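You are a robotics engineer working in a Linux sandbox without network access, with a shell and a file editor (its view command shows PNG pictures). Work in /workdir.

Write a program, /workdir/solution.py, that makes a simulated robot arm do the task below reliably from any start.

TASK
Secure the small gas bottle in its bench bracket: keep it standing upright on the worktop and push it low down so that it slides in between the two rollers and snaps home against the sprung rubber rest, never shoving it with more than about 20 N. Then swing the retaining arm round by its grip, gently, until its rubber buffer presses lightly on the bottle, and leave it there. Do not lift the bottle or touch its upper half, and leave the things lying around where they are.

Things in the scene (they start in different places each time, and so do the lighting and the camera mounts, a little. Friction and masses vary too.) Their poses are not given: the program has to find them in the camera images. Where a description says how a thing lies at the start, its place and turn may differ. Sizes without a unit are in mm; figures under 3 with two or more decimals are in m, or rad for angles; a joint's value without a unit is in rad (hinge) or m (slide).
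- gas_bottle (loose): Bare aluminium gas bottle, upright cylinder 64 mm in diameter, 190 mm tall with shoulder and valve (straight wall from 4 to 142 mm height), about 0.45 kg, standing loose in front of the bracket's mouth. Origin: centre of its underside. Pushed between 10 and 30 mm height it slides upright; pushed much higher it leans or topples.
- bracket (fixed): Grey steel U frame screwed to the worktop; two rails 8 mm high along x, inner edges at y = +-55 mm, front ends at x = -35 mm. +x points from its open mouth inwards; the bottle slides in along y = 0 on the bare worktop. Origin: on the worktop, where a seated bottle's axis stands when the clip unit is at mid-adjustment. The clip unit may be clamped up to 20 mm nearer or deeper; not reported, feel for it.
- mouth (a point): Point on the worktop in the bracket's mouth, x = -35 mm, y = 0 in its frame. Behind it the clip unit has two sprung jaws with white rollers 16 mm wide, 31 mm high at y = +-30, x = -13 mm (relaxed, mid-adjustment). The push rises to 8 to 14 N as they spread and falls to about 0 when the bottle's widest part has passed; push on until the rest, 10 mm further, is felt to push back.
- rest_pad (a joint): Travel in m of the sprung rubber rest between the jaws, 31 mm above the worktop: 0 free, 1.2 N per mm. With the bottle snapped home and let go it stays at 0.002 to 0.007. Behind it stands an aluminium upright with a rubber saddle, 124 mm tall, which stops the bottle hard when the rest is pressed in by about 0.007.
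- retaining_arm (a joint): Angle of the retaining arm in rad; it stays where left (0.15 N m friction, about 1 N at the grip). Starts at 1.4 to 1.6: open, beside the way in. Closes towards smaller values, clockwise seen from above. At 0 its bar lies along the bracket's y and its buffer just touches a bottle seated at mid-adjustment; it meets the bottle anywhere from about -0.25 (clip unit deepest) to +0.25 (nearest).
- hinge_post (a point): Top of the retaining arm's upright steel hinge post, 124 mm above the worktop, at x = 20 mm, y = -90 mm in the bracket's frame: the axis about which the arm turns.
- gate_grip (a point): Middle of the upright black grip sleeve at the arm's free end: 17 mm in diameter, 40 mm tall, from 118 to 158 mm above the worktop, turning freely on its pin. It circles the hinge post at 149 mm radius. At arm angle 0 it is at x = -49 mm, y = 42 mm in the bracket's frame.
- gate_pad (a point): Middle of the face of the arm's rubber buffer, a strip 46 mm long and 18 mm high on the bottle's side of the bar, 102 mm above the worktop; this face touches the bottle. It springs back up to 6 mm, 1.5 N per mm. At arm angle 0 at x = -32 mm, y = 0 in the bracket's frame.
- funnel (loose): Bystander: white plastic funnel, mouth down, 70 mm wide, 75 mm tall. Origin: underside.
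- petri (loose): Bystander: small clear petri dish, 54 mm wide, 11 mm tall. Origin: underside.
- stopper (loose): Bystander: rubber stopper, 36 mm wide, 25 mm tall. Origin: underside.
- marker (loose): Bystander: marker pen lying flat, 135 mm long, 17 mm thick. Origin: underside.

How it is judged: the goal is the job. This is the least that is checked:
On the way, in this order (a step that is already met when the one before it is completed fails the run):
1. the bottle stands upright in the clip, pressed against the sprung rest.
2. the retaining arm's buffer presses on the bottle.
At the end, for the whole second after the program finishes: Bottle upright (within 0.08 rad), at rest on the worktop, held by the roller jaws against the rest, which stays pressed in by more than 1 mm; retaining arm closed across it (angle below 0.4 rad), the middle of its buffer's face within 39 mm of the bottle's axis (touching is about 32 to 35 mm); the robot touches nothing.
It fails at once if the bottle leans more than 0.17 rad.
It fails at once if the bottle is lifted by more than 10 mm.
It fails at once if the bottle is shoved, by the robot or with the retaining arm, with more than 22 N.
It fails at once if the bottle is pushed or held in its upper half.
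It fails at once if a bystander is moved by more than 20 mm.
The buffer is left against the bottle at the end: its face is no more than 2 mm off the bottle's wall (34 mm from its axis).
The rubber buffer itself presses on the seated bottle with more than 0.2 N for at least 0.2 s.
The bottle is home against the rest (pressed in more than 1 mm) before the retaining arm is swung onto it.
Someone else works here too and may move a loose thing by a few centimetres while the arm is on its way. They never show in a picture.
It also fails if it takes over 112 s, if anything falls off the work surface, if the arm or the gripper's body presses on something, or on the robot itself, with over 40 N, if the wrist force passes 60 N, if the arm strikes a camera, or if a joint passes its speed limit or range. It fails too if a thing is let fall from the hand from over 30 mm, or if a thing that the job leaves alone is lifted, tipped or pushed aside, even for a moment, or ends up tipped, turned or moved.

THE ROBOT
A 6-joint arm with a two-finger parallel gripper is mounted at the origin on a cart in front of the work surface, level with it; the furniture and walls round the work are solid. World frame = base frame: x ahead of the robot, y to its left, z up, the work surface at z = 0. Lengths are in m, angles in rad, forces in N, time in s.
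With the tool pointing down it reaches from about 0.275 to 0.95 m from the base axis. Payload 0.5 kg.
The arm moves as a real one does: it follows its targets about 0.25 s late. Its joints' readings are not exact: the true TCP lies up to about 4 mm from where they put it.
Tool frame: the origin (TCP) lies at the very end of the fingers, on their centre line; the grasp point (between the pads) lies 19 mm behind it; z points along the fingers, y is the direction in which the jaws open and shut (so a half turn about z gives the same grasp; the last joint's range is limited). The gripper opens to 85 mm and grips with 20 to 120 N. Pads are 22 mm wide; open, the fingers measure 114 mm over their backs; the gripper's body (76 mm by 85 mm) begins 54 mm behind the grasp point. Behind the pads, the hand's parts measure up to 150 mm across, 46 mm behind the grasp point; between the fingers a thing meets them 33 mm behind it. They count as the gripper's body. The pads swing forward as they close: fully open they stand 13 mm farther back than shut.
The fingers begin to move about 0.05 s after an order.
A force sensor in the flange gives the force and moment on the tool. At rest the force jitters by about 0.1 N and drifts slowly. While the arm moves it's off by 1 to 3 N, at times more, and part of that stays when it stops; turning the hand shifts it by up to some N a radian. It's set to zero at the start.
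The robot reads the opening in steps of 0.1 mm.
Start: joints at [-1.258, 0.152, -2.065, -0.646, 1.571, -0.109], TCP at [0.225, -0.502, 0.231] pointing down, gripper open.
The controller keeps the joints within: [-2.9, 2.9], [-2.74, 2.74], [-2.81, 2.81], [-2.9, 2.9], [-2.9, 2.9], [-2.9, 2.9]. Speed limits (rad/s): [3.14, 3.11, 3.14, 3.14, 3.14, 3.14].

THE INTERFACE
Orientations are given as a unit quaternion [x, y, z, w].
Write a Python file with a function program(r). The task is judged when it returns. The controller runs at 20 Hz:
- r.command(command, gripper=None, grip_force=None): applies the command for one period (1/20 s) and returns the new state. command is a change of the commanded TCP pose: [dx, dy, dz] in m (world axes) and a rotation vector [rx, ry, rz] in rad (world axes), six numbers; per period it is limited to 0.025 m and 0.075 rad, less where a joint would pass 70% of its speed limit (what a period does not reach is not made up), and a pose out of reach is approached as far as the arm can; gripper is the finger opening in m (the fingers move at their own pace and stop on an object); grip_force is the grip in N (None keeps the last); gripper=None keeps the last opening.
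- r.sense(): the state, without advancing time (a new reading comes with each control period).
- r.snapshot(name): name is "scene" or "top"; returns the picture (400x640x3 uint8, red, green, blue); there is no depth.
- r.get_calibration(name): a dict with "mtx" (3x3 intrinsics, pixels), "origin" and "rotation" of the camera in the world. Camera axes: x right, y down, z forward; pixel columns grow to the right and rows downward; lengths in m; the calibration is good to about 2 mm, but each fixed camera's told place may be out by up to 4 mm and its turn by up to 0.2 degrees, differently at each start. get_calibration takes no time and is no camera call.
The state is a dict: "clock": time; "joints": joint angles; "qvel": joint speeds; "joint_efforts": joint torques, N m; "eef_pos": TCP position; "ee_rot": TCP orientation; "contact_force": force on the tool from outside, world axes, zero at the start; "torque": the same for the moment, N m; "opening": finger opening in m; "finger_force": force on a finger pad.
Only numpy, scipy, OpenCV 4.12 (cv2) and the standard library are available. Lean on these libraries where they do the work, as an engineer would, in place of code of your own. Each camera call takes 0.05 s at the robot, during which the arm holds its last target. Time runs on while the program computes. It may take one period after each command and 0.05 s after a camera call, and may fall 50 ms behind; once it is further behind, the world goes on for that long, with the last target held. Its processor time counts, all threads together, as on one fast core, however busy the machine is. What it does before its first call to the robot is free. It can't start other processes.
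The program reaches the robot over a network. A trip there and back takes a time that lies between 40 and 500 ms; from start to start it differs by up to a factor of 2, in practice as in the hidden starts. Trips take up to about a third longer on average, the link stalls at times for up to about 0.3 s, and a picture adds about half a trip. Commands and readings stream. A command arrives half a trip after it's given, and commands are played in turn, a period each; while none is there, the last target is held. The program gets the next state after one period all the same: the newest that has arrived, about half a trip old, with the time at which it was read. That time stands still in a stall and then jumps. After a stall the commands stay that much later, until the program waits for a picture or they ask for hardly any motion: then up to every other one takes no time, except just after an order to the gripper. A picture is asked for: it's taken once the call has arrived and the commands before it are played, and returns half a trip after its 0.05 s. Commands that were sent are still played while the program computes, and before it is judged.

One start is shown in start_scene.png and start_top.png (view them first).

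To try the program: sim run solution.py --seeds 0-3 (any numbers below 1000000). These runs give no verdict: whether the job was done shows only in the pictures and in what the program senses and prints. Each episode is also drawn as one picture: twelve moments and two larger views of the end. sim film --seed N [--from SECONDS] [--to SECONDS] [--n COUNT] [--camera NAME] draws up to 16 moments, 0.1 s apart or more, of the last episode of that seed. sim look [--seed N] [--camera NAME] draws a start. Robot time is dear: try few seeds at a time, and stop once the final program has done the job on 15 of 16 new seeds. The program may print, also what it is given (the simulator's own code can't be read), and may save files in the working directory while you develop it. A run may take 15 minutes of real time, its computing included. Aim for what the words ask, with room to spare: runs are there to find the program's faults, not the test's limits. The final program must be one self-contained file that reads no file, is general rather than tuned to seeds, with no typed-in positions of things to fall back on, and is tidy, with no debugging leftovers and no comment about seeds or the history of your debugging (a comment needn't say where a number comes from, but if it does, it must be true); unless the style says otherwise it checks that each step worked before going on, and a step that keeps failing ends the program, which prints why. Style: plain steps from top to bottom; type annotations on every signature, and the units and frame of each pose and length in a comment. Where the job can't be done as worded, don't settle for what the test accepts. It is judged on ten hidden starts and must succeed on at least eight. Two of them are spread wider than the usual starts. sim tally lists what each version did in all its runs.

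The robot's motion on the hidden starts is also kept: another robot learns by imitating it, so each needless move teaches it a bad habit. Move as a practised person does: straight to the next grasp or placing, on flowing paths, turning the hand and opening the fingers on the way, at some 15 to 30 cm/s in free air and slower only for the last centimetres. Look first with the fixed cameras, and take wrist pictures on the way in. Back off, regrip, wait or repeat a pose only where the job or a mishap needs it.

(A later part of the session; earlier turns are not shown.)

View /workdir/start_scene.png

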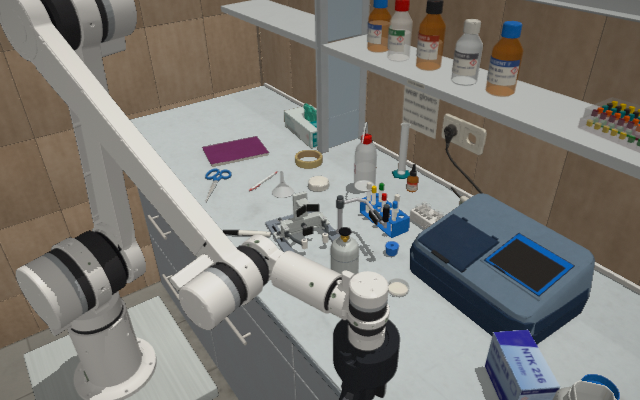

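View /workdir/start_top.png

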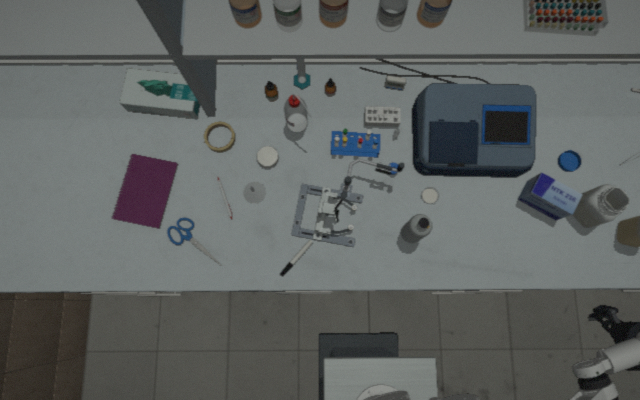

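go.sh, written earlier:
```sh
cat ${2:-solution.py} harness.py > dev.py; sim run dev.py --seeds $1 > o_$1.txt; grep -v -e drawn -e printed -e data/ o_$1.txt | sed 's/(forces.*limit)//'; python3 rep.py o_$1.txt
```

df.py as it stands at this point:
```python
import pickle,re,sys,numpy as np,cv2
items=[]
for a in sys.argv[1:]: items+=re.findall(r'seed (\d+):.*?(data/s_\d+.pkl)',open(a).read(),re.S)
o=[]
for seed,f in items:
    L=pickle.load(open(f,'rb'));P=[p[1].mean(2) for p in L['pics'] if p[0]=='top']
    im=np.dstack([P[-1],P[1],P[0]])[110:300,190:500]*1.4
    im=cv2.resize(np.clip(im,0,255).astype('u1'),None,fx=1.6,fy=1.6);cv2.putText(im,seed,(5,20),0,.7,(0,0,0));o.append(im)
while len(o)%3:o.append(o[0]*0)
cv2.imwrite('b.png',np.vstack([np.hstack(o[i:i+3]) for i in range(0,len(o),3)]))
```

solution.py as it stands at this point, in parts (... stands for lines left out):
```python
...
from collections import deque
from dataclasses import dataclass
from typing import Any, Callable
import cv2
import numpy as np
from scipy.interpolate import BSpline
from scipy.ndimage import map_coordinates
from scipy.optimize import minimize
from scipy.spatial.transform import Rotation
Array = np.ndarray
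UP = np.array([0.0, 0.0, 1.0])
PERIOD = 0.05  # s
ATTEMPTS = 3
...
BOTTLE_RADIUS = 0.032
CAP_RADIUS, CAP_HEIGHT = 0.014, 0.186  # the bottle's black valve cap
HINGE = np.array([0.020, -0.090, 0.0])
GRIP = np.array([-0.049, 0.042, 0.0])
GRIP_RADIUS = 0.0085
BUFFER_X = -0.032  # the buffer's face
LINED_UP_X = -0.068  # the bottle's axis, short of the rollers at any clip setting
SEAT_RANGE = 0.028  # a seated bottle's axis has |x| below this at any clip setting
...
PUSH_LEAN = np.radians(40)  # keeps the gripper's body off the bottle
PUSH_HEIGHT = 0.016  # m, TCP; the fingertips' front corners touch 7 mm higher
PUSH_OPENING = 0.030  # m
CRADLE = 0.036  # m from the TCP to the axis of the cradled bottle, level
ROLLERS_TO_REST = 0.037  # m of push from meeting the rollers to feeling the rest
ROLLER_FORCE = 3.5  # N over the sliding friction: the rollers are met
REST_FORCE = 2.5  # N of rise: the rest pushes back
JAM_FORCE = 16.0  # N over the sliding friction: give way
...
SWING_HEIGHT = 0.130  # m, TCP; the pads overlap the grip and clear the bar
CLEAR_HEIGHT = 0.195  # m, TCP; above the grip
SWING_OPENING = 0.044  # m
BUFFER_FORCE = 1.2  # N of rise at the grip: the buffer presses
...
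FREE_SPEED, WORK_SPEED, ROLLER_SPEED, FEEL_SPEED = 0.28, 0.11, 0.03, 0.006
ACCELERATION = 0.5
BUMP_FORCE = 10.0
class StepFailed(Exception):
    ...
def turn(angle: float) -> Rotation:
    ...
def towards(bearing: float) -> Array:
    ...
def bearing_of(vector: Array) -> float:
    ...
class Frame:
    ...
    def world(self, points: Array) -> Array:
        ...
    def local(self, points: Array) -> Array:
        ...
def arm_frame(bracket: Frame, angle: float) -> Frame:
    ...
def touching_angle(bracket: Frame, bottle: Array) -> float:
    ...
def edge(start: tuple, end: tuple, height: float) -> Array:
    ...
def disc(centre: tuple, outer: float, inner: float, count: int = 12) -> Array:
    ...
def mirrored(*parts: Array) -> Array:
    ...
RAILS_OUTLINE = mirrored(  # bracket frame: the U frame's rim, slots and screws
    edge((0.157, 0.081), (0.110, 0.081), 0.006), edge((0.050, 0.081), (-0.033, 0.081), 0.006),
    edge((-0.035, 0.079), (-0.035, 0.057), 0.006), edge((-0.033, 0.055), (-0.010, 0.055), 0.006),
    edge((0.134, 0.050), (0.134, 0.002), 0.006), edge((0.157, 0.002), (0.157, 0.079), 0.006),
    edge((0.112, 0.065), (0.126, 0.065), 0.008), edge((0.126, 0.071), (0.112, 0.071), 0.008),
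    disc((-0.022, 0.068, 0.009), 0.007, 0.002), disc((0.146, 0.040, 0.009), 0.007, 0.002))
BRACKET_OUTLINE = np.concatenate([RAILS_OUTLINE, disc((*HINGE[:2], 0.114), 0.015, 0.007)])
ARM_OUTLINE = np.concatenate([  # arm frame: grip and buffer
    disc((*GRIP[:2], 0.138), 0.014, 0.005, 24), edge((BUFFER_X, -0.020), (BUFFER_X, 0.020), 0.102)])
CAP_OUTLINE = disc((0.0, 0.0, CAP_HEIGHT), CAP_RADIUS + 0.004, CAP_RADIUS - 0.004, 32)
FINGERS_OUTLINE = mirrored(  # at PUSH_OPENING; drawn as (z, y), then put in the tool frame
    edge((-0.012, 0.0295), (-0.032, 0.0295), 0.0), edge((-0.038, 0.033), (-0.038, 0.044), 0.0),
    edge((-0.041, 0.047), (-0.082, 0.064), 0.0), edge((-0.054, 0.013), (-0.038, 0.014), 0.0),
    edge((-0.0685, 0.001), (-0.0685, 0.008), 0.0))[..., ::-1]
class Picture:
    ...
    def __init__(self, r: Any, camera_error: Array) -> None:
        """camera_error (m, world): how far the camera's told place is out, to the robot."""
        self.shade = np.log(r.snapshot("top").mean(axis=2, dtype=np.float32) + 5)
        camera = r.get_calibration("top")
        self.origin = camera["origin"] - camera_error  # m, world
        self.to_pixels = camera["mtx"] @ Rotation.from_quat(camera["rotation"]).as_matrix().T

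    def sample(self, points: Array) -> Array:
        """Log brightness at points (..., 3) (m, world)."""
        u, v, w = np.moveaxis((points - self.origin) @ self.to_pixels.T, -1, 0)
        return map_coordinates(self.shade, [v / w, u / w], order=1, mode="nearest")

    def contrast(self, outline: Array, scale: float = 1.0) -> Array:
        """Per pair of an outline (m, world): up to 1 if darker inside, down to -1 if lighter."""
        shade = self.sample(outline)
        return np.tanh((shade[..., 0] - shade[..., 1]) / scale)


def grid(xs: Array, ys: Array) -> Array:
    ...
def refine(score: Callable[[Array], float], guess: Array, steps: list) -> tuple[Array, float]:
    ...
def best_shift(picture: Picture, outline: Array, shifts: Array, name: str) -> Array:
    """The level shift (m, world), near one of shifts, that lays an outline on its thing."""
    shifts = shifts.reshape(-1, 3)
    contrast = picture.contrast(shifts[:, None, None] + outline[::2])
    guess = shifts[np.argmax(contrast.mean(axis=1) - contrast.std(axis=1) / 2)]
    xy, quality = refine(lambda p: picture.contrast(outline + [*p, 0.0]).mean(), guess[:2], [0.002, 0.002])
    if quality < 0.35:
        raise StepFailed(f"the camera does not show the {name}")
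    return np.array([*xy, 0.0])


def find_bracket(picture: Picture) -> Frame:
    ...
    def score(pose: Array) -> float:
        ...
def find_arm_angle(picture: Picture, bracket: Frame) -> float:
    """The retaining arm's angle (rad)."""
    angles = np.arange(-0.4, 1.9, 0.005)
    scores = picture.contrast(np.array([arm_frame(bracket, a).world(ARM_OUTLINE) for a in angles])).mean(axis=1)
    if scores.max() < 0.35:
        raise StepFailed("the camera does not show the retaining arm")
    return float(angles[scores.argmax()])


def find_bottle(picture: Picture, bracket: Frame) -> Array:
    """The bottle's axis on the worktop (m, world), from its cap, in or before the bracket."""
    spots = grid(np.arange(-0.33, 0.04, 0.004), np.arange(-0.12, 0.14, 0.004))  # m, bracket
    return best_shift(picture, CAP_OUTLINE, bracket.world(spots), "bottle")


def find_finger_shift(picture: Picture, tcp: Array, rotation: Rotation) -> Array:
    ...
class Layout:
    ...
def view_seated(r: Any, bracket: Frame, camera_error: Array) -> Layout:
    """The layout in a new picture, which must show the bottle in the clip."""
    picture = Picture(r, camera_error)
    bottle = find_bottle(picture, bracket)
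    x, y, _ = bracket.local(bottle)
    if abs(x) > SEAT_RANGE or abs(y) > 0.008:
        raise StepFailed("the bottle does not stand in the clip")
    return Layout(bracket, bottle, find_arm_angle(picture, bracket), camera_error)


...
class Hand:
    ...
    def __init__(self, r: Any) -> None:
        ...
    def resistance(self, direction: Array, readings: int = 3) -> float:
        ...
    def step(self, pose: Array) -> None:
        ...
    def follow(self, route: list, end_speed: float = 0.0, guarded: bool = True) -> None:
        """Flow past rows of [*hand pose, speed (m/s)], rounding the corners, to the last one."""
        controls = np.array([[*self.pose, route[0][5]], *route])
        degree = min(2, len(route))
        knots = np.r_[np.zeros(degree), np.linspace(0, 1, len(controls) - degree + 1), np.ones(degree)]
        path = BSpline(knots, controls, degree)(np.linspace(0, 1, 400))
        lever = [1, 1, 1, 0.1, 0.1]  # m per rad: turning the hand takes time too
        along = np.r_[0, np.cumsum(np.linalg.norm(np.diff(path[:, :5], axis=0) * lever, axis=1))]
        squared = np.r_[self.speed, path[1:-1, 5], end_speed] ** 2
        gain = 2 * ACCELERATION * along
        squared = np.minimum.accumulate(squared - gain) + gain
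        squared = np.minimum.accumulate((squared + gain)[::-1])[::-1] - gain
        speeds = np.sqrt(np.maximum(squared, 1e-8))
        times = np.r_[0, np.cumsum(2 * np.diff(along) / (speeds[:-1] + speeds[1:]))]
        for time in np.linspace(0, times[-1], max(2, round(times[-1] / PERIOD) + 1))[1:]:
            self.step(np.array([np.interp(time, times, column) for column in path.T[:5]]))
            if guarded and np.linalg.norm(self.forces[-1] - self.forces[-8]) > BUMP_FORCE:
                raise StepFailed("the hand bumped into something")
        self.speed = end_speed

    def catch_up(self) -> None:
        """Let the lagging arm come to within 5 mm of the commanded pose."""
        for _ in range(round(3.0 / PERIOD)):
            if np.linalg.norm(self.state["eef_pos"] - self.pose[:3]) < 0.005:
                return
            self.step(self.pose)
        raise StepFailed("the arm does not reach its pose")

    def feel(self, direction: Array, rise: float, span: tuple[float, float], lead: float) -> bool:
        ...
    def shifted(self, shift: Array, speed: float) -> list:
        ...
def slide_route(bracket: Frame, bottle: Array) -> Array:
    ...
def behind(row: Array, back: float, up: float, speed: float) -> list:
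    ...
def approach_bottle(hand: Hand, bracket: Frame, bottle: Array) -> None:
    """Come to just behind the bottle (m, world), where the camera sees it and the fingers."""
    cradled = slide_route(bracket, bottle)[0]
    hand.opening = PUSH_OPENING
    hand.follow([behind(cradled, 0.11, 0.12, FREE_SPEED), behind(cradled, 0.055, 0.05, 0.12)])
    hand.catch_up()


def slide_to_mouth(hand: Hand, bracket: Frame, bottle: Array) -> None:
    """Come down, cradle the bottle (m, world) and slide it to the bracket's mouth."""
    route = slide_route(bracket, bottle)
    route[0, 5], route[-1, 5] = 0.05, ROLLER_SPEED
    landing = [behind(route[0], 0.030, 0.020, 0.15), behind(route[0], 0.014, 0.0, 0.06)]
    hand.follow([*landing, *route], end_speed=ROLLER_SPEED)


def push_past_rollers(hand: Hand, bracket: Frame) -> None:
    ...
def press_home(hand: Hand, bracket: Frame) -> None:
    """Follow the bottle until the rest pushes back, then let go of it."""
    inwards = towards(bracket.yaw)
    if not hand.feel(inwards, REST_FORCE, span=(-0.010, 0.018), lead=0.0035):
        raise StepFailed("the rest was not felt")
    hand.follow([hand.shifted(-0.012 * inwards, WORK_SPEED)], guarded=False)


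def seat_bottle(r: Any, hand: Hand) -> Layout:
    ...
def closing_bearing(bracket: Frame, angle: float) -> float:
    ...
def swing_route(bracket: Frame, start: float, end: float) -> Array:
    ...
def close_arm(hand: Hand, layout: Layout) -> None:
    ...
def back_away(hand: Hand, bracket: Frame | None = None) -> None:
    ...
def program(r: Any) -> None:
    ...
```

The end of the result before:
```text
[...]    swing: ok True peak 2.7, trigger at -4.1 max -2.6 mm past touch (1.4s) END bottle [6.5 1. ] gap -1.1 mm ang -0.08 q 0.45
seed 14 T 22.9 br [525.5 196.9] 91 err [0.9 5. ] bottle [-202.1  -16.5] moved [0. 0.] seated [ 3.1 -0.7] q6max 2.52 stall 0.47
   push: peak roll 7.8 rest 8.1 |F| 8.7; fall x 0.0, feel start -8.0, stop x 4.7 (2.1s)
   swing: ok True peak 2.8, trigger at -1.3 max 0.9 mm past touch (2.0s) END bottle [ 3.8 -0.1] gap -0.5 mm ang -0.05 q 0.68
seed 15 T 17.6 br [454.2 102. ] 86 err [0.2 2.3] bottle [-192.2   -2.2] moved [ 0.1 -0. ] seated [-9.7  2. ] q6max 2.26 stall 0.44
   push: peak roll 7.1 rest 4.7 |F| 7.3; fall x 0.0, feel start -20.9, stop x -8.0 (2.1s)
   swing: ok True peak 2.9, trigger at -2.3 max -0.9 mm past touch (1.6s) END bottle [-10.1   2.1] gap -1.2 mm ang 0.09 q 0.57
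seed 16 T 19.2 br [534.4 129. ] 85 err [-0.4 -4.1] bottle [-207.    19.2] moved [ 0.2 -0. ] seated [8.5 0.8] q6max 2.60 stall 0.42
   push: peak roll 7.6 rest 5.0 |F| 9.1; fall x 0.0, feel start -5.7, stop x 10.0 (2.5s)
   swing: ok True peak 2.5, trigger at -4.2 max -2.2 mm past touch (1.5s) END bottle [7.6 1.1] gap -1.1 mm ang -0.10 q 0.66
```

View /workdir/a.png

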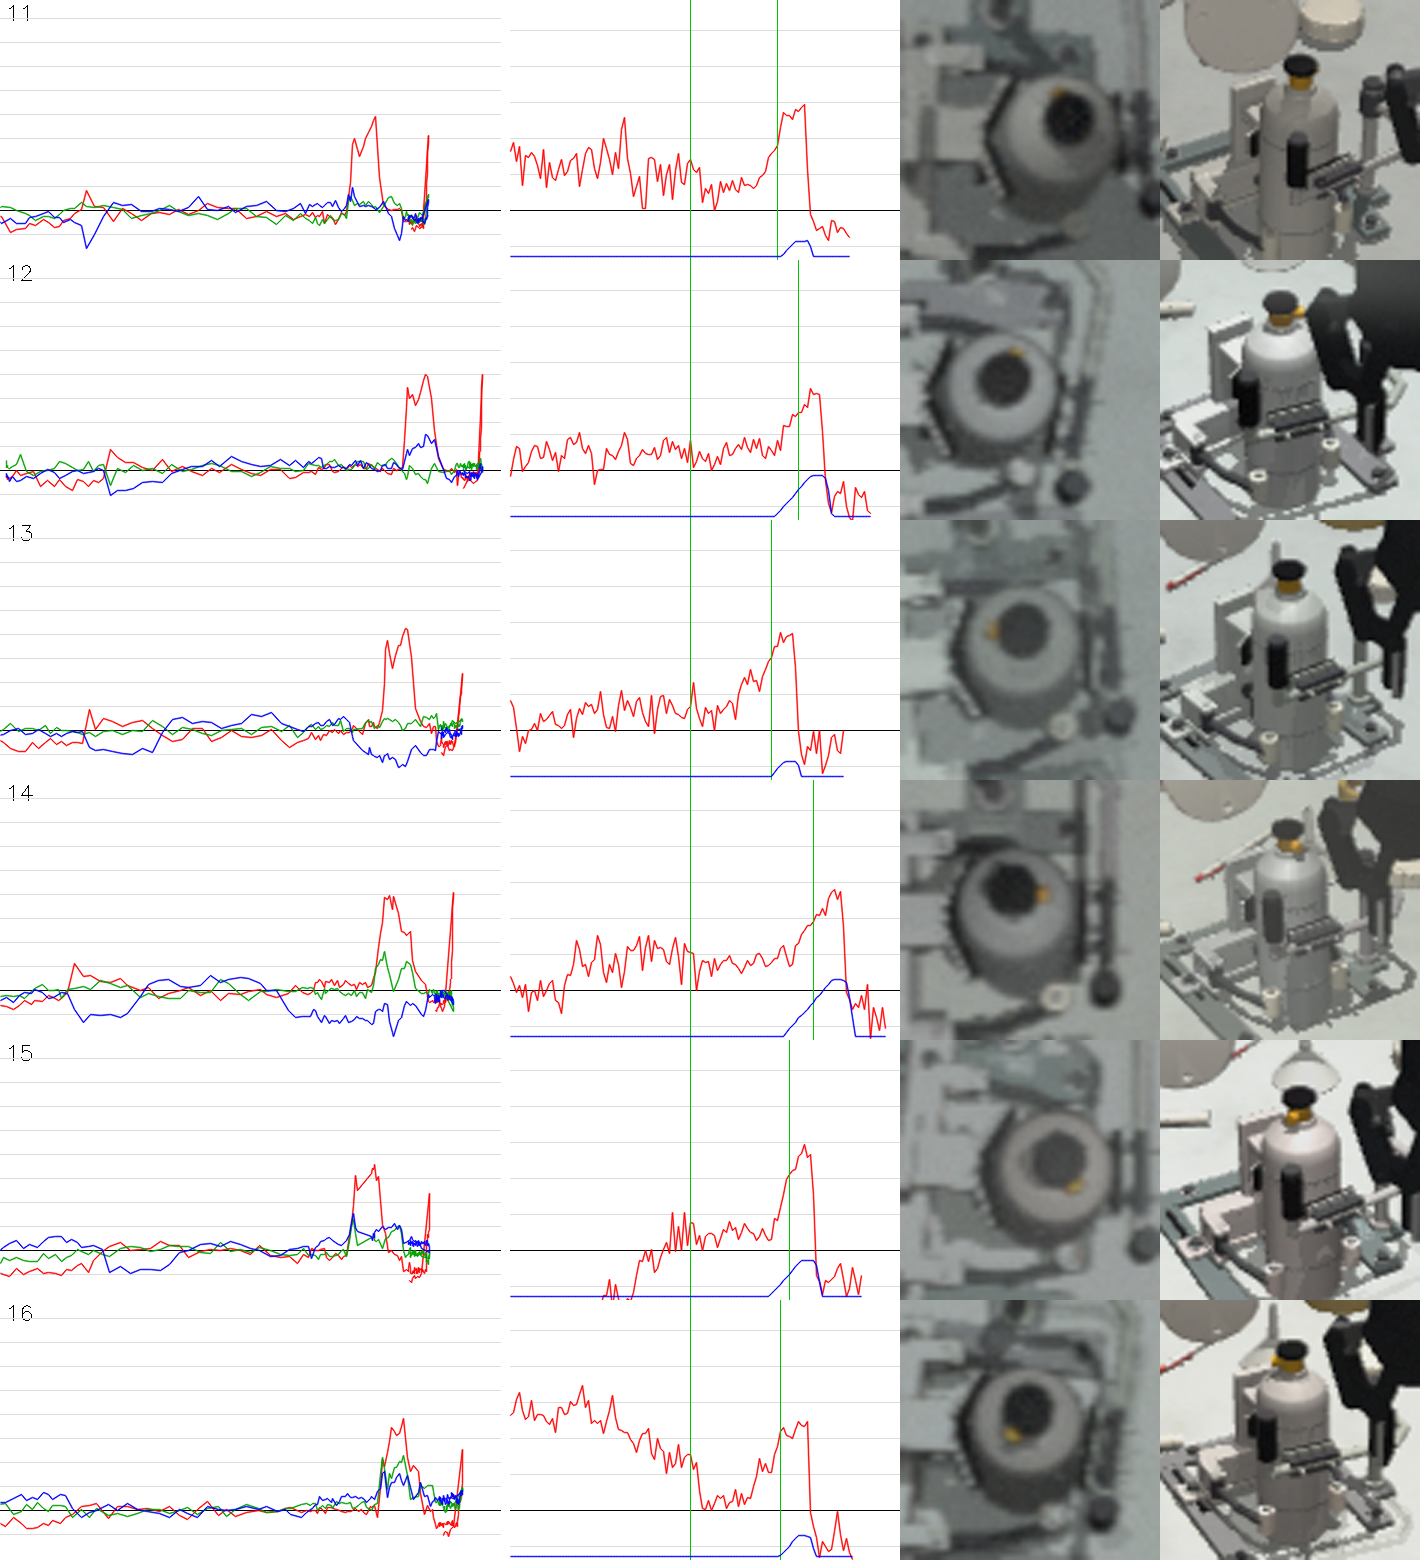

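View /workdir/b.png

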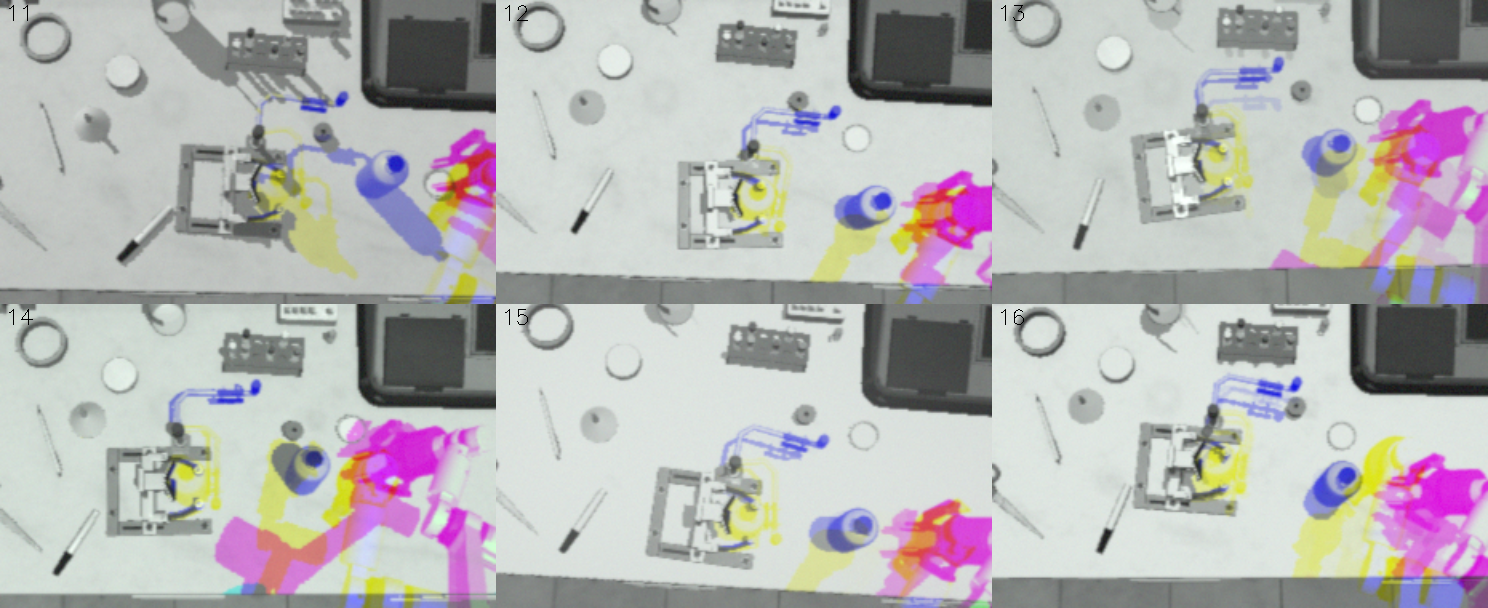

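```bash
cd /workdir; cat > mg.py <<'E'
import pickle,glob,re
from solution import *
np.set_printoptions(precision=2,suppress=True,linewidth=220)
class F:
    def __init__(s,im,c): s.im,s.c=im,c
    def snapshot(s,n): return s.im
    def get_calibration(s,n): return s.c
def margin(p,outline,shifts,rad):
    shifts=shifts.reshape(-1,3);c=p.contrast(shifts[:,None,None]+outline[::2]);sc=c.mean(1)-c.std(1)/2
    g=shifts[sc.argmax()];return sc.max(),sc[np.linalg.norm(shifts-g,axis=1)>rad].max()
spots=grid(np.arange(-0.33, 0.04, 0.004), np.arange(-0.12, 0.14, 0.004))
for mode in('mean','max'):
  def P(im,c):
    p=Picture(F(im,c),np.zeros(3));p.shade=np.log(getattr(im,mode)(axis=2).astype('f4')+5);return p
  r={k:[] for k in('cap0','cap1','cap2','fing','br','arm')}
  for f in sorted(glob.glob('data/s_*')):
    L=pickle.load(open(f,'rb'));pics=L['pics'];p=P(*pics[0][1:3]);b=find_bracket(p)
    r['br'].append((p.contrast(b.world(BRACKET_OUTLINE),.3).mean(),0))
    for k in range(3): r['cap%d'%k].append(margin(P(*pics[k][1:3]),CAP_OUTLINE,b.world(spots),.02))
    s=pics[1][3];sp=np.arange(-.02,.021,.002)
    r['fing'].append(margin(P(*pics[1][1:3]),FINGERS_OUTLINE@Rotation.from_quat(s['ee_rot']).as_matrix().T+s['eef_pos'],grid(sp,sp),.008))
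    p=P(*pics[2][1:3]);an=np.arange(-.4,1.9,.005);sc=p.contrast(np.array([arm_frame(b,a).world(ARM_OUTLINE) for a in an])).mean(1)
    r['arm'].append((sc.max(),sc[abs(an-an[sc.argmax()])>.15].max()))
  for k,v in r.items(): v=np.array(v);print(mode,k,'min best %.2f max rival %.2f min margin %.2f'%(v[:,0].min(),v[:,1].max(),(v[:,0]-v[:,1]).min()))
f=dict(re.findall(r'seed (\d+):.*?(data/s_\d+.pkl)',open('o_11-16.txt').read(),re.S))['14'];L=pickle.load(open(f,'rb'));i=L['pics'][2][4]
for j in range(i-6,i+10):print(j-i,L['log'][j][1]['clock'],L['log'][j][1]['contact_force'],L['log'][j][0][:3]*1e3)
E
python3 mg.py
```

```text
mean cap0 min best 0.41 max rival 0.44 min margin 0.17
mean cap1 min best 0.42 max rival 0.44 min margin 0.13
mean cap2 min best 0.48 max rival 0.47 min margin 0.18
mean fing min best 0.44 max rival 0.39 min margin 0.23
mean br min best 0.59 max rival 0.00 min margin 0.59
mean arm min best 0.58 max rival 0.39 min margin 0.36
max cap0 min best 0.43 max rival 0.44 min margin 0.19
max cap1 min best 0.44 max rival 0.44 min margin 0.14
max cap2 min best 0.49 max rival 0.48 min margin 0.19
max fing min best 0.43 max rival 0.39 min margin 0.22
max br min best 0.57 max rival 0.00 min margin 0.57
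max arm min best 0.58 max rival 0.37 min margin 0.36
-6 11.1417 [-0.98 -4.88  0.01] [ 0.02 -0.86  0.  ]
-5 11.175 [-0.78 -5.51  0.19] [ 0.05 -2.11  0.  ]
-4 11.2417 [-1.15 -6.69  0.05] [ 0.09 -3.36  0.  ]
-3 11.275 [-0.95 -6.98  0.01] [ 0.08 -3.14  0.  ]
-2 11.3417 [-1.23 -7.89  0.31] [ 0.05 -1.89  0.  ]
-1 11.3917 [-1.59 -8.26  0.57] [ 0.02 -0.63  0.  ]
0 11.8417 [-0.29  1.28 -0.67] [ 0.02 -0.59  0.6 ]
1 11.8833 [-0.15  1.7  -0.67] [ 0.03 -1.17  1.19]
2 11.9167 [-0.39  1.43 -0.33] [ 0.08 -2.15  2.22]
3 11.9917 [-0.34  1.04 -0.05] [ 0.13 -2.98  3.17]
4 12.0333 [-0.34  1.33 -0.21] [ 0.21 -3.75  4.14]
5 12.0917 [-0.35  1.35 -0.09] [ 0.31 -4.46  5.15]
6 12.1417 [-0.41  1.71 -0.26] [ 0.45 -5.08  6.22]
7 12.1833 [-0.42  1.61 -0.36] [ 0.11 -3.47  4.29]
8 12.2333 [-0.02  2.02 -0.57] [ 0.11 -3.43  4.31]
9 12.2917 [-0.17  1.51 -0.31] [ 0.11 -3.4   4.33]
```

```bash
cd /workdir; cat > mg2.py <<'E'
exec(open('mg.py').read().split("for mode")[0])
import time
def P(im,c):
    p=Picture(F(im,c),np.zeros(3));p.shade=np.log(im.max(axis=2).astype('f4')+5);return p
D=[]
for f in sorted(glob.glob('data/s_*')):
    pics=pickle.load(open(f,'rb'))['pics'];b=find_bracket(P(*pics[0][1:3]));D+=[(P(*pics[k][1:3]),b) for k in range(3)]
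for f in sorted(glob.glob('data/g_*')):
    d=pickle.load(open(f,'rb'));p=P(d['top'],d['top_cal']);D.append((p,find_bracket(p)))
for step,scale,w,o,i in[(.004,1,.5,.018,.010),(.004,.5,.5,.018,.010),(.004,.5,1,.018,.010),(.003,.5,1,.018,.010),(.003,1,1,.018,.010),(.003,.7,1,.018,.011),(.003,.7,1.5,.018,.011),(.002,.7,1,.017,.011)]:
    sp=grid(np.arange(-0.33, 0.04, step), np.arange(-0.12, 0.14, step)).reshape(-1,3);O=disc((0,0,CAP_HEIGHT),o,i,16);v=[];t=time.time()
    for p,b in D:
        c=p.contrast(b.world(sp)[:,None,None]+O,scale);sc=c.mean(1)-w*c.std(1);g=sp[sc.argmax()];m=np.where(np.linalg.norm(sp-g,axis=1)>.02,sc,-9)
        v.append((sc.max(),m.max(),*sp[m.argmax()][:2]))
    v=np.array(v);k=(v[:,0]-v[:,1]).argmin();print(step,scale,w,o,i,'best %.2f rival %.2f worst'%(v[:,0].min(),v[:,1].max()),k,v[k],(time.time()-t)/len(D))
E
python3 mg2.py
```

```text
0.004 1 0.5 0.018 0.01 best 0.42 rival 0.48 worst 43 [ 0.44  0.3  -0.33  0.06] 0.017273532427274262
0.004 0.5 0.5 0.018 0.01 best 0.71 rival 0.73 worst 0 [ 0.89  0.7   0.02 -0.08] 0.017477780122023362
0.004 0.5 1 0.018 0.01 best 0.68 rival 0.66 worst 0 [ 0.87  0.65  0.02 -0.08] 0.01765727263230544
0.003 0.5 1 0.018 0.01 best 0.68 rival 0.68 worst 37 [ 0.89  0.67  0.02 -0.07] 0.028891332332904522
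0.003 1 1 0.018 0.01 best 0.41 rival 0.41 worst 17 [ 0.48  0.28  0.02 -0.07] 0.028885749670175407
0.003 0.7 1 0.018 0.011 best 0.54 rival 0.47 worst 37 [ 0.7   0.46  0.02 -0.07] 0.029566387029794545
0.003 0.7 1.5 0.018 0.011 best 0.49 rival 0.40 worst 59 [ 0.65  0.4   0.02 -0.07] 0.029907857454740085
0.002 0.7 1 0.017 0.011 best 0.49 rival 0.44 worst 37 [ 0.72  0.43  0.02 -0.07] 0.06541971059945914
```

```bash
cd /workdir; cat > ed3.py <<'E'
s=open('solution.py').read()
def rp(a,b):
    global s
    assert s.count(a)==1,a
    s=s.replace(a,b)
rp('''np.log(r.snapshot("top").mean(axis=2, dtype=np.float32) + 5)''','''np.log(r.snapshot("top").max(axis=2).astype(np.float32) + 5)  # only black is dark''')
rp('scale: float = 1.0','scale: float = 0.7')
rp('''"""Per pair of an outline (m, world): up to 1 if darker inside, down to -1 if lighter."""''','''"""Per pair of an outline (m, world): up to 1 if darker inside, down to -1 if lighter.

        scale is the step in log brightness that counts as a clear edge.
        """''')
rp('contrast.std(axis=1) / 2','contrast.std(axis=1)')
rp('''    if quality < 0.35:''','''    if quality < 0.4:''')
rp('''    if scores.max() < 0.35:''','''    if scores.max() < 0.4:''')
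rp('''    spots = grid(np.arange(-0.33, 0.04, 0.004), np.arange(-0.12, 0.14, 0.004))  # m, bracket
    return best_shift(picture, CAP_OUTLINE, bracket.world(spots), "bottle")''','''    spots = grid(np.arange(-0.33, 0.04, 0.003), np.arange(-0.11, 0.11, 0.003))  # m, bracket
    way_in = np.abs(spots[..., 1]) < np.maximum(0.03, -0.8 * spots[..., 0])  # leaves out the hinge post
    return best_shift(picture, CAP_OUTLINE, bracket.world(spots[way_in]), "bottle")''')
rp('''        for time in np.linspace(0, times[-1], max(2, round(times[-1] / PERIOD) + 1))[1:]:
            self.step(np.array([np.interp(time, times, column) for column in path.T[:5]]))
            if guarded and np.linalg.norm''','''        for count, time in enumerate(np.linspace(0, times[-1], max(2, round(times[-1] / PERIOD) + 1))[1:]):
            self.step(np.array([np.interp(time, times, column) for column in path.T[:5]]))
            if guarded and count >= 8 and np.linalg.norm''')
rp('''    hand.follow([hand.shifted(-0.012 * inwards, WORK_SPEED)], guarded=False)
''','''    hand.follow([hand.shifted(-0.015 * inwards, WORK_SPEED)], guarded=False)
    hand.catch_up(0.010)
''')
rp('''    def catch_up(self) -> None:
        """Let the lagging arm come to within 5 mm of the commanded pose."""''','''    def catch_up(self, within: float) -> None:
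        """Let the lagging arm come this near (m) to the commanded pose."""''')
rp('self.pose[:3]) < 0.005','self.pose[:3]) < within')
rp('hand.catch_up()','hand.catch_up(0.005)')
rp('behind(route[0], 0.030, 0.020, 0.15), behind(route[0], 0.014, 0.0, 0.06)','behind(route[0], 0.028, 0.026, 0.15), behind(route[0], 0.008, 0.001, 0.06)')
open('solution.py','w').write(s)
E
python3 ed3.py
cat > mg3.py <<'E'
exec(open('mg.py').read().split("for mode")[0])
import solution as S
Q={}
rf=S.refine
def refine(sc,g,st):
    o=rf(sc,g,st);Q['last']=o[1];return o
S.refine=refine
res=[]
for f in sorted(glob.glob('data/s_*')):
    L=pickle.load(open(f,'rb'));pics=L['pics'];P=[Picture(F(*p[1:3]),np.zeros(3)) for p in pics[:3]];b=find_bracket(P[0]);row=[]
    old=[o for n,i,j,o in L['notes'] if n=='find_bottle']
    for k in range(3): q=find_bottle(P[k],b);row+=[Q['last']]
    row+=[np.linalg.norm(find_bottle(P[1],b)-old[1])*1e3]
    s=pics[1][3];find_finger_shift(P[1],s['eef_pos'],Rotation.from_quat(s['ee_rot']));row+=[Q['last'],find_arm_angle(P[2],b)-find_arm_angle(P[0],b)];res.append(row)
print(np.min(res,0),np.max(res,0))
E
python3 mg3.py
cat > stress.py <<'E'

_real=program
def program(r):
    # shove the bottle to a harsh place, then run the job with a wrong first sighting
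    h=Hand(r); p=Picture(r,np.zeros(3)); b=find_bracket(p); q=find_bottle(p,b); x,y,_=b.local(q)
    tgt=b.world(np.array([x+0.045,np.sign(y)*0.065,0])); hd=bearing_of(tgt-q); hh=b.yaw+0.6*(hd-b.yaw)
    row=[*q-CRADLE*towards(hh)+PUSH_HEIGHT*UP,hh,PUSH_LEAN,0.05]; h.opening=PUSH_OPENING
    h.follow([behind(np.array(row),.11,.12,.28),behind(np.array(row),.03,.02,.1),behind(np.array(row),.01,0,.05),row,[*tgt-CRADLE*towards(hh)+PUSH_HEIGHT*UP,hh,PUSH_LEAN,0.05]])
    h.follow([h.shifted(np.array([0,-.04,.03]),.1),[0.35,-0.35,0.23,b.yaw,0,.28]]); h.catch_up(0.001)
    global find_bottle
    fb=find_bottle; n=[0]
    def fake(p,b):
        n[0]+=1; q=fb(p,b)
        return b.world(b.local(q)+[0.025,-np.sign(y)*0.035,0]) if n[0]==1 else q
    find_bottle=fake
    _L['log'].clear();_L['pics'].clear();_L['notes'].clear()
    _real(r)
E
sed -i 's/^    global find_bottle$//; s/^    # shove/    global find_bottle\n    # shove/' stress.py; cat solution.py stress.py > st.py; sh go.sh 18-19 st.py; cp a.png a1.png; sh go.sh 17-17 st.py
```

View /workdir/a1.png

```text
[ 0.65  0.67  0.69  0.08  0.66 -0.01] [0.92 0.93 0.92 0.56 0.85 0.  ]
seed 18: stopped at 16.09 s: the force at the wrist passed 60 N (16.09 s, 0.3 s of it while the program computed)
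  peaks : {'wrist_N': 60.04, 'joint_speed': 0.34}
    Seating the bottle failed: the bottle jams on its way in.
seed 19: ran (33.95 s, 0.44 s of it while the program computed)
  peaks : {'wrist_N': 24.97, 'joint_speed': 0.26}
    Seating the bottle failed: the bottle jams on its way in.
    The bottle is seated and the retaining arm is closed on it.
2 run
seed 18 T 0.0 br [531.9 224. ] 85 err [0.1 6.6] bottle [-127.8  -61.9] moved [0.2 0.1] seated [-121.1  -61.5] q6max 1.54 stall 0.31
seed 19 T 30.6 br [531.6  50.7] 89 err [3.4 5.6] bottle [-140.8  -63.9] moved [-0.1  0.2] seated [9.8 2.1] q6max 2.36 stall 0.55
   push: peak roll 9.4 rest 6.0 |F| 9.6; fall x 0.0, feel start -0.9, stop x 12.5 (2.0s)
   swing: ok True peak 3.0, trigger at -1.3 max 0.5 mm past touch (1.9s) END bottle [10.1  2.2] gap -0.7 mm ang -0.12 q 0.80
seed 17: ran (21.8 s, 0.57 s of it while the program computed)
  peaks : {'wrist_N': 14.07, 'joint_speed': 0.26}
    Seating the bottle failed: the rest was not felt.
    Seating the bottle failed: the bottle stands where it cannot be steered into the clip.
    Seating the bottle failed: the bottle stands where it cannot be steered into the clip.
    Stopped: the bottle could not be seated.
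1 run
seed 17 T 20.4 br [533.3  74.6] 86 err [-2.8  1.1] bottle [-131.2  -60.2] moved [-0.3 -0.1] seated [-8.5  1.2] q6max 1.25 stall 0.32
```

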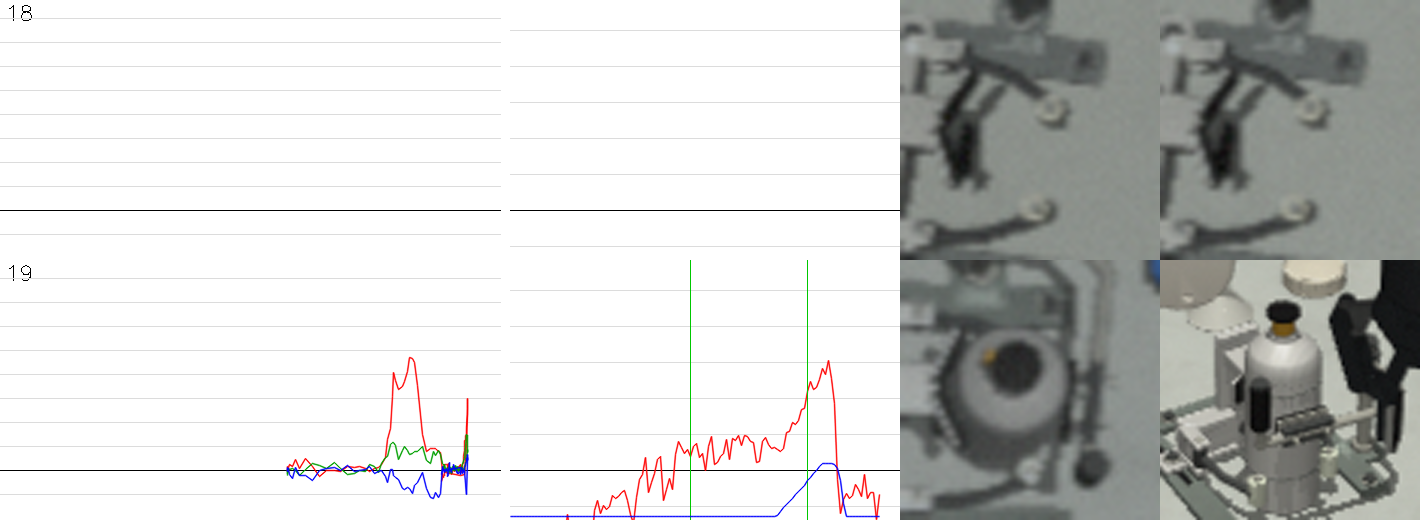

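```bash
cd /workdir; cat > dump.py <<'E'
import pickle,re,sys,numpy as np
from solution import *
np.set_printoptions(precision=1,suppress=True,linewidth=220)
for a in sys.argv[1:]:
 for seed,f in re.findall(r'seed (\d+):.*?(data/s_\d+.pkl)',open(a).read(),re.S):
    L=pickle.load(open(f,'rb'));print('SEED',seed);N=L['notes']
    seen=Frame(*N[0][3]);e=[o for n,i,j,o in N if n=='find_finger_shift'][0];b=Frame(seen.origin-e,seen.yaw)
    for n,i,j,o in N: print(' ',n,i,j,seen.local(o)*1e3 if n=='find_bottle' else o)
    i0=L['pics'][1][4];f0=L['log'][i0][1]['contact_force']
    for i in range(i0,min(i0+110,len(L['log'])),3):
        s=L['log'][i][1];print(i,'%.2f'%s['clock'],b.local(s['eef_pos'])*1e3,turn(-b.yaw).apply(s['contact_force']-f0),'%.0f'%np.degrees(bearing_of(Rotation.from_quat(s['ee_rot']).apply([-1,0,0]))-b.yaw))
E
python3 dump.py o_18-19.txt o_17-17.txt; sim film --seed 18 --from 11.5 --to 16.1 --n 12 --camera top
```

```text
SEED 18
  find_bracket 0 0 (array([0.5, 0.2, 0. ]), np.float64(1.4831103847997769))
  find_bottle 0 0 [-127.8  -61.9    0. ]
  find_finger_shift 59 59 [0. 0. 0.]
  find_bottle 59 59 [-127.8  -62.     0. ]
  slide_to_mouth 59 96 None
59 12.91 [-185.4  -50.2   67.3] [0. 0. 0.] 15
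62 13.07 [-185.3  -50.    67. ] [ 0.  -0.   0.1] 15
65 13.21 [-185.   -49.5   65.7] [0.3 0.3 0.4] 15
68 13.36 [-185.1  -53.3   61.4] [0.5 1.  0.4] 16
71 13.51 [-185.8  -65.7   52.7] [0.2 0.1 0.4] 17
74 13.66 [-182.6  -73.8   38.2] [ 0.4  0.2 -0.3] 18
77 13.82 [-175.7  -75.    25.7] [-0.   0.9 -0.5] 18
80 13.96 [-169.5  -76.7   21.4] [ 0.2  0.4 -0.2] 19
83 14.11 [-162.6  -71.1   18.3] [-0.4 -0.4  0.3] 18
86 14.26 [-155.4  -59.8   14.7] [-1.1 -1.   0.9] 16
89 14.41 [-147.5  -47.4   14.4] [-0.8 -0.4  1.6] 13
92 14.56 [-138.7  -34.7   14.3] [-0.9 -0.3  1.5] 10
95 14.71 [-129.3  -22.3   14.5] [-0.5 -0.1 -1.1] 7
98 14.87 [-118.4  -11.8   17. ] [ 0.4 -0.4 -0.2] 4
101 15.01 [-110.1   -4.8   16.9] [-0.3  0.  -0.2] 2
104 15.16 [-104.3   -2.    17. ] [-0.3 -0.7 -1. ] 1
107 15.31 [-99.2  -0.8  17. ] [-0.  -0.7 -1. ] 0
110 15.46 [-94.4  -0.3  17. ] [-0.3 -0.3 -0.6] 0
113 15.62 [-89.5   0.3  16.9] [-0.3 -0.4 -0.5] 0
116 15.76 [-85.9   0.9  16.5] [-10.5   6.2   5.5] -0
119 15.91 [-84.    1.   16.3] [-26.3  17.7  17.4] -0
SEED 19
  find_bracket 0 0 (array([0.5, 0.1, 0. ]), np.float64(1.5501406451796305))
  find_bottle 0 0 [-140.8  -63.9    0. ]
  find_finger_shift 48 48 [0. 0. 0.]
  find_bottle 48 48 [-140.6  -63.9    0. ]
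  slide_to_mouth 48 86 None
  find_bracket 131 131 (array([0.5, 0.1, 0. ]), np.float64(1.550460590661877))
  find_bottle 131 131 [-34.6   2.6   0. ]
  find_finger_shift 156 156 [0. 0. 0.]
  find_bottle 156 156 [-32.8   1.4   0. ]
  slide_to_mouth 156 173 None
  push_past_rollers 173 202 None
  feel 202 243 (True, array([0., 1., 0.]))
  press_home 202 255 None
  find_bottle 255 255 [4.1 5.5 0. ]
  find_arm_angle 255 255 1.5100000000000016
  feel 358 397 (True, array([-0.3,  0.9,  0. ]))
  close_arm 255 416 None
48 11.21 [-200.8  -51.4   67.2] [0. 0. 0.] 13
51 11.36 [-200.6  -51.3   67. ] [ 0.1 -0.   0. ] 13
54 11.51 [-200.1  -51.1   65.9] [-0.1  0.3 -0.1] 13
57 11.66 [-199.4  -54.5   61.5] [0.4 0.2 0.1] 13
60 11.81 [-200.   -65.2   53.5] [-0.1  0.3 -0.1] 14
63 11.96 [-196.1  -73.4   39.4] [-0.5  0.3 -0.1] 16
66 12.11 [-189.9  -76.5   27.9] [ 0.6  0.5 -0.3] 16
69 12.26 [-183.5  -76.8   22. ] [ 0.3 -0.1 -1. ] 17
72 12.41 [-175.3  -70.4   15.9] [-1.  -1.6  1.2] 16
75 12.56 [-167.1  -60.    14.6] [-0.7 -1.2  0. ] 14
78 12.71 [-157.8  -48.1   14.6] [-1.4 -0.4  0.4] 12
81 12.86 [-147.9  -35.8   14.7] [-1.1 -1.   0.1] 10
84 13.00 [-137.9  -24.6   14.7] [-1.7 -0.5  0.5] 8
87 13.16 [-125.6  -13.1   14.7] [-0.4 -1.3  0.1] 5
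90 13.31 [-114.    -4.3   14.6] [-0.7  0.3 -0.3] 2
93 13.46 [-106.8   -0.1   14.7] [-1.2 -0.1 -0.3] 1
96 13.61 [-101.9    0.7   15.5] [-1.1  0.7 -1.7] 0
99 13.76 [-97.4   0.5  16.3] [-1.   0.1 -1.4] 0
102 13.91 [-92.8   0.5  16.6] [-1.   0.2 -1.2] 0
105 14.06 [-88.3   0.5  16.7] [-0.8 -0.4 -1.4] 0
108 14.20 [-84.    0.5  16.9] [-0.8  0.3 -1.3] 0
111 14.36 [-81.8   0.2  16.8] [-13.9   2.7  -1.6] -0
114 14.50 [-81.4  -0.5  16.8] [-25.    4.8  -0.7] -0
117 14.66 [-71.7  -0.3  17.9] [-0.7  0.1 -0.3] 0
120 14.79 [-67.    0.4  17.7] [-1.8 -1.  -1.2] 0
123 14.96 [-67.6   1.5  22.1] [-1.4 -1.5 -2.9] 0
126 15.11 [-73.8   2.7  31.5] [ 0.2 -0.2 -0.6] 0
129 15.25 [-82.7   1.7  40.4] [ 0.5 -0.   0. ] 0
132 15.90 [-111.6    0.8   73.2] [ 0.4 -0.  -0.8] 0
135 16.06 [-112.     0.8   73.6] [ 0.5  0.  -0.8] 0
138 16.21 [-113.4    0.9   74.9] [ 0.7  0.3 -0.9] 0
141 16.36 [-119.3    0.6   80.6] [ 0.7  0.3 -1.3] 0
144 16.50 [-131.2   -0.9   91.3] [-0.6 -0.2 -0.5] 0
147 16.65 [-137.7   -3.5   94.3] [ 0.7  0.6 -0.3] 0
150 16.81 [-134.7   -5.1   82.6] [-0.6  0.4 -0.3] 0
153 16.95 [-126.5   -2.6   71.4] [ 0.4  0.3 -0.7] -0
156 17.40 [-121.8   -2.8   67.2] [-0.1  0.5 -0.5] 0
SEED 17
  find_bracket 0 0 (array([0.5, 0.1, 0. ]), np.float64(1.4944206614453956))
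  find_bottle 0 0 [-131.2  -60.2    0. ]
  find_finger_shift 49 49 [-0.  0.  0.]
  find_bottle 49 49 [-131.3  -59.9    0. ]
  slide_to_mouth 49 86 None
  push_past_rollers 86 121 None
  feel 121 199 (False, array([0.1, 1. , 0. ]))
  find_bracket 217 217 (array([0.5, 0.1, 0. ]), np.float64(1.495394104897442))
  find_bottle 217 217 [-9.6 -1.8  0. ]
  find_bracket 217 217 (array([0.5, 0.1, 0. ]), np.float64(1.4951881341688877))
  find_bottle 217 217 [-9.3 -1.7  0. ]
49 11.25 [-195.   -43.1   67.3] [0. 0. 0.] 13
52 11.40 [-194.8  -43.    67.1] [-0.3  0.2 -0.3] 13
55 11.55 [-194.3  -42.7   66.1] [-0.1 -0.1  0.2] 13
58 11.70 [-193.1  -46.4   62. ] [-0.1  0.8  0.1] 14
61 11.85 [-192.6  -59.1   54. ] [-0.  -0.   0.4] 15
64 12.00 [-188.   -69.1   40.3] [-0.5  0.2  0.1] 16
67 12.14 [-181.3  -71.9   28.6] [ 0.1  0.1 -0.3] 17
70 12.30 [-174.9  -74.1   22.6] [ 0.1 -0.3 -0.1] 18
73 12.44 [-167.3  -68.2   17.3] [-0.  -0.7 -0.6] 17
76 12.60 [-159.1  -57.3   14.5] [-1.7 -0.3  1.5] 15
79 12.75 [-150.6  -45.3   14.6] [-0.8 -1.7  1.3] 13
82 12.90 [-141.3  -32.9   14.5] [-1.2 -1.4  1.5] 10
85 13.05 [-131.1  -20.8   14.5] [-1.1 -1.2  1. ] 7
88 13.20 [-119.9  -10.1   14.4] [-1.  -0.8  1.5] 4
91 13.35 [-110.3   -2.3   14.1] [-1.2 -0.6  0.5] 1
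94 13.50 [-104.4    0.5   14.5] [-0.7 -0.6 -0.9] 0
97 13.65 [-100.4    0.9   15.3] [-6.5  0.6 -3. ] 0
100 13.79 [-97.5   0.7  15.8] [-2.6  0.  -3. ] -0
103 13.94 [-90.5   0.2  17.1] [-0.2 -0.5 -0.6] 0
106 14.09 [-86.    0.   17.6] [-1.3 -0.7 -1.4] 0
109 14.25 [-82.4  -0.8  18.4] [-5.3 -2.9 -3.2] 0
112 14.39 [-79.6  -1.4  18.9] [-8.4 -2.7 -3.6] 0
115 14.54 [-76.4  -0.8  18.6] [-7.5 -1.2 -3.3] 0
118 14.70 [-74.3  -0.7  18.5] [-7.  -1.6 -3.2] 0
121 14.79 [-73.3  -0.7  18.7] [-6.1 -1.4 -3.1] 0
124 15.00 [-71.5  -0.9  18.8] [-4.8 -2.5 -3.2] 0
127 15.15 [-70.3  -0.7  18.6] [-4.6 -2.9 -2.2] 0
130 15.30 [-69.5  -0.5  17.9] [-4.6 -3.  -1.5] 0
133 15.44 [-68.9  -0.4  17.7] [-4.4 -3.6 -1.4] 0
136 15.60 [-68.1  -0.4  17.7] [-4.7 -3.4 -1.6] 0
139 15.74 [-67.3  -0.4  17.7] [-4.6 -3.4 -1.3] 0
142 15.90 [-66.4  -0.5  17.7] [-4.5 -3.4 -1.1] 0
145 16.04 [-65.4  -0.1  17.6] [-2.9 -2.1 -0.9] 0
148 16.20 [-63.5   1.2  16.9] [-0.5 -0.4  0.3] 0
151 16.35 [-63.    1.   16.9] [-0.2 -0.9  0.3] 0
154 16.49 [-62.5   0.8  16.9] [-0.8 -0.9  0.2] 0
157 16.65 [-61.8   0.6  16.9] [-0.9 -0.6  0.1] 0
picture: /workdir/pics/part_0_18.png
```

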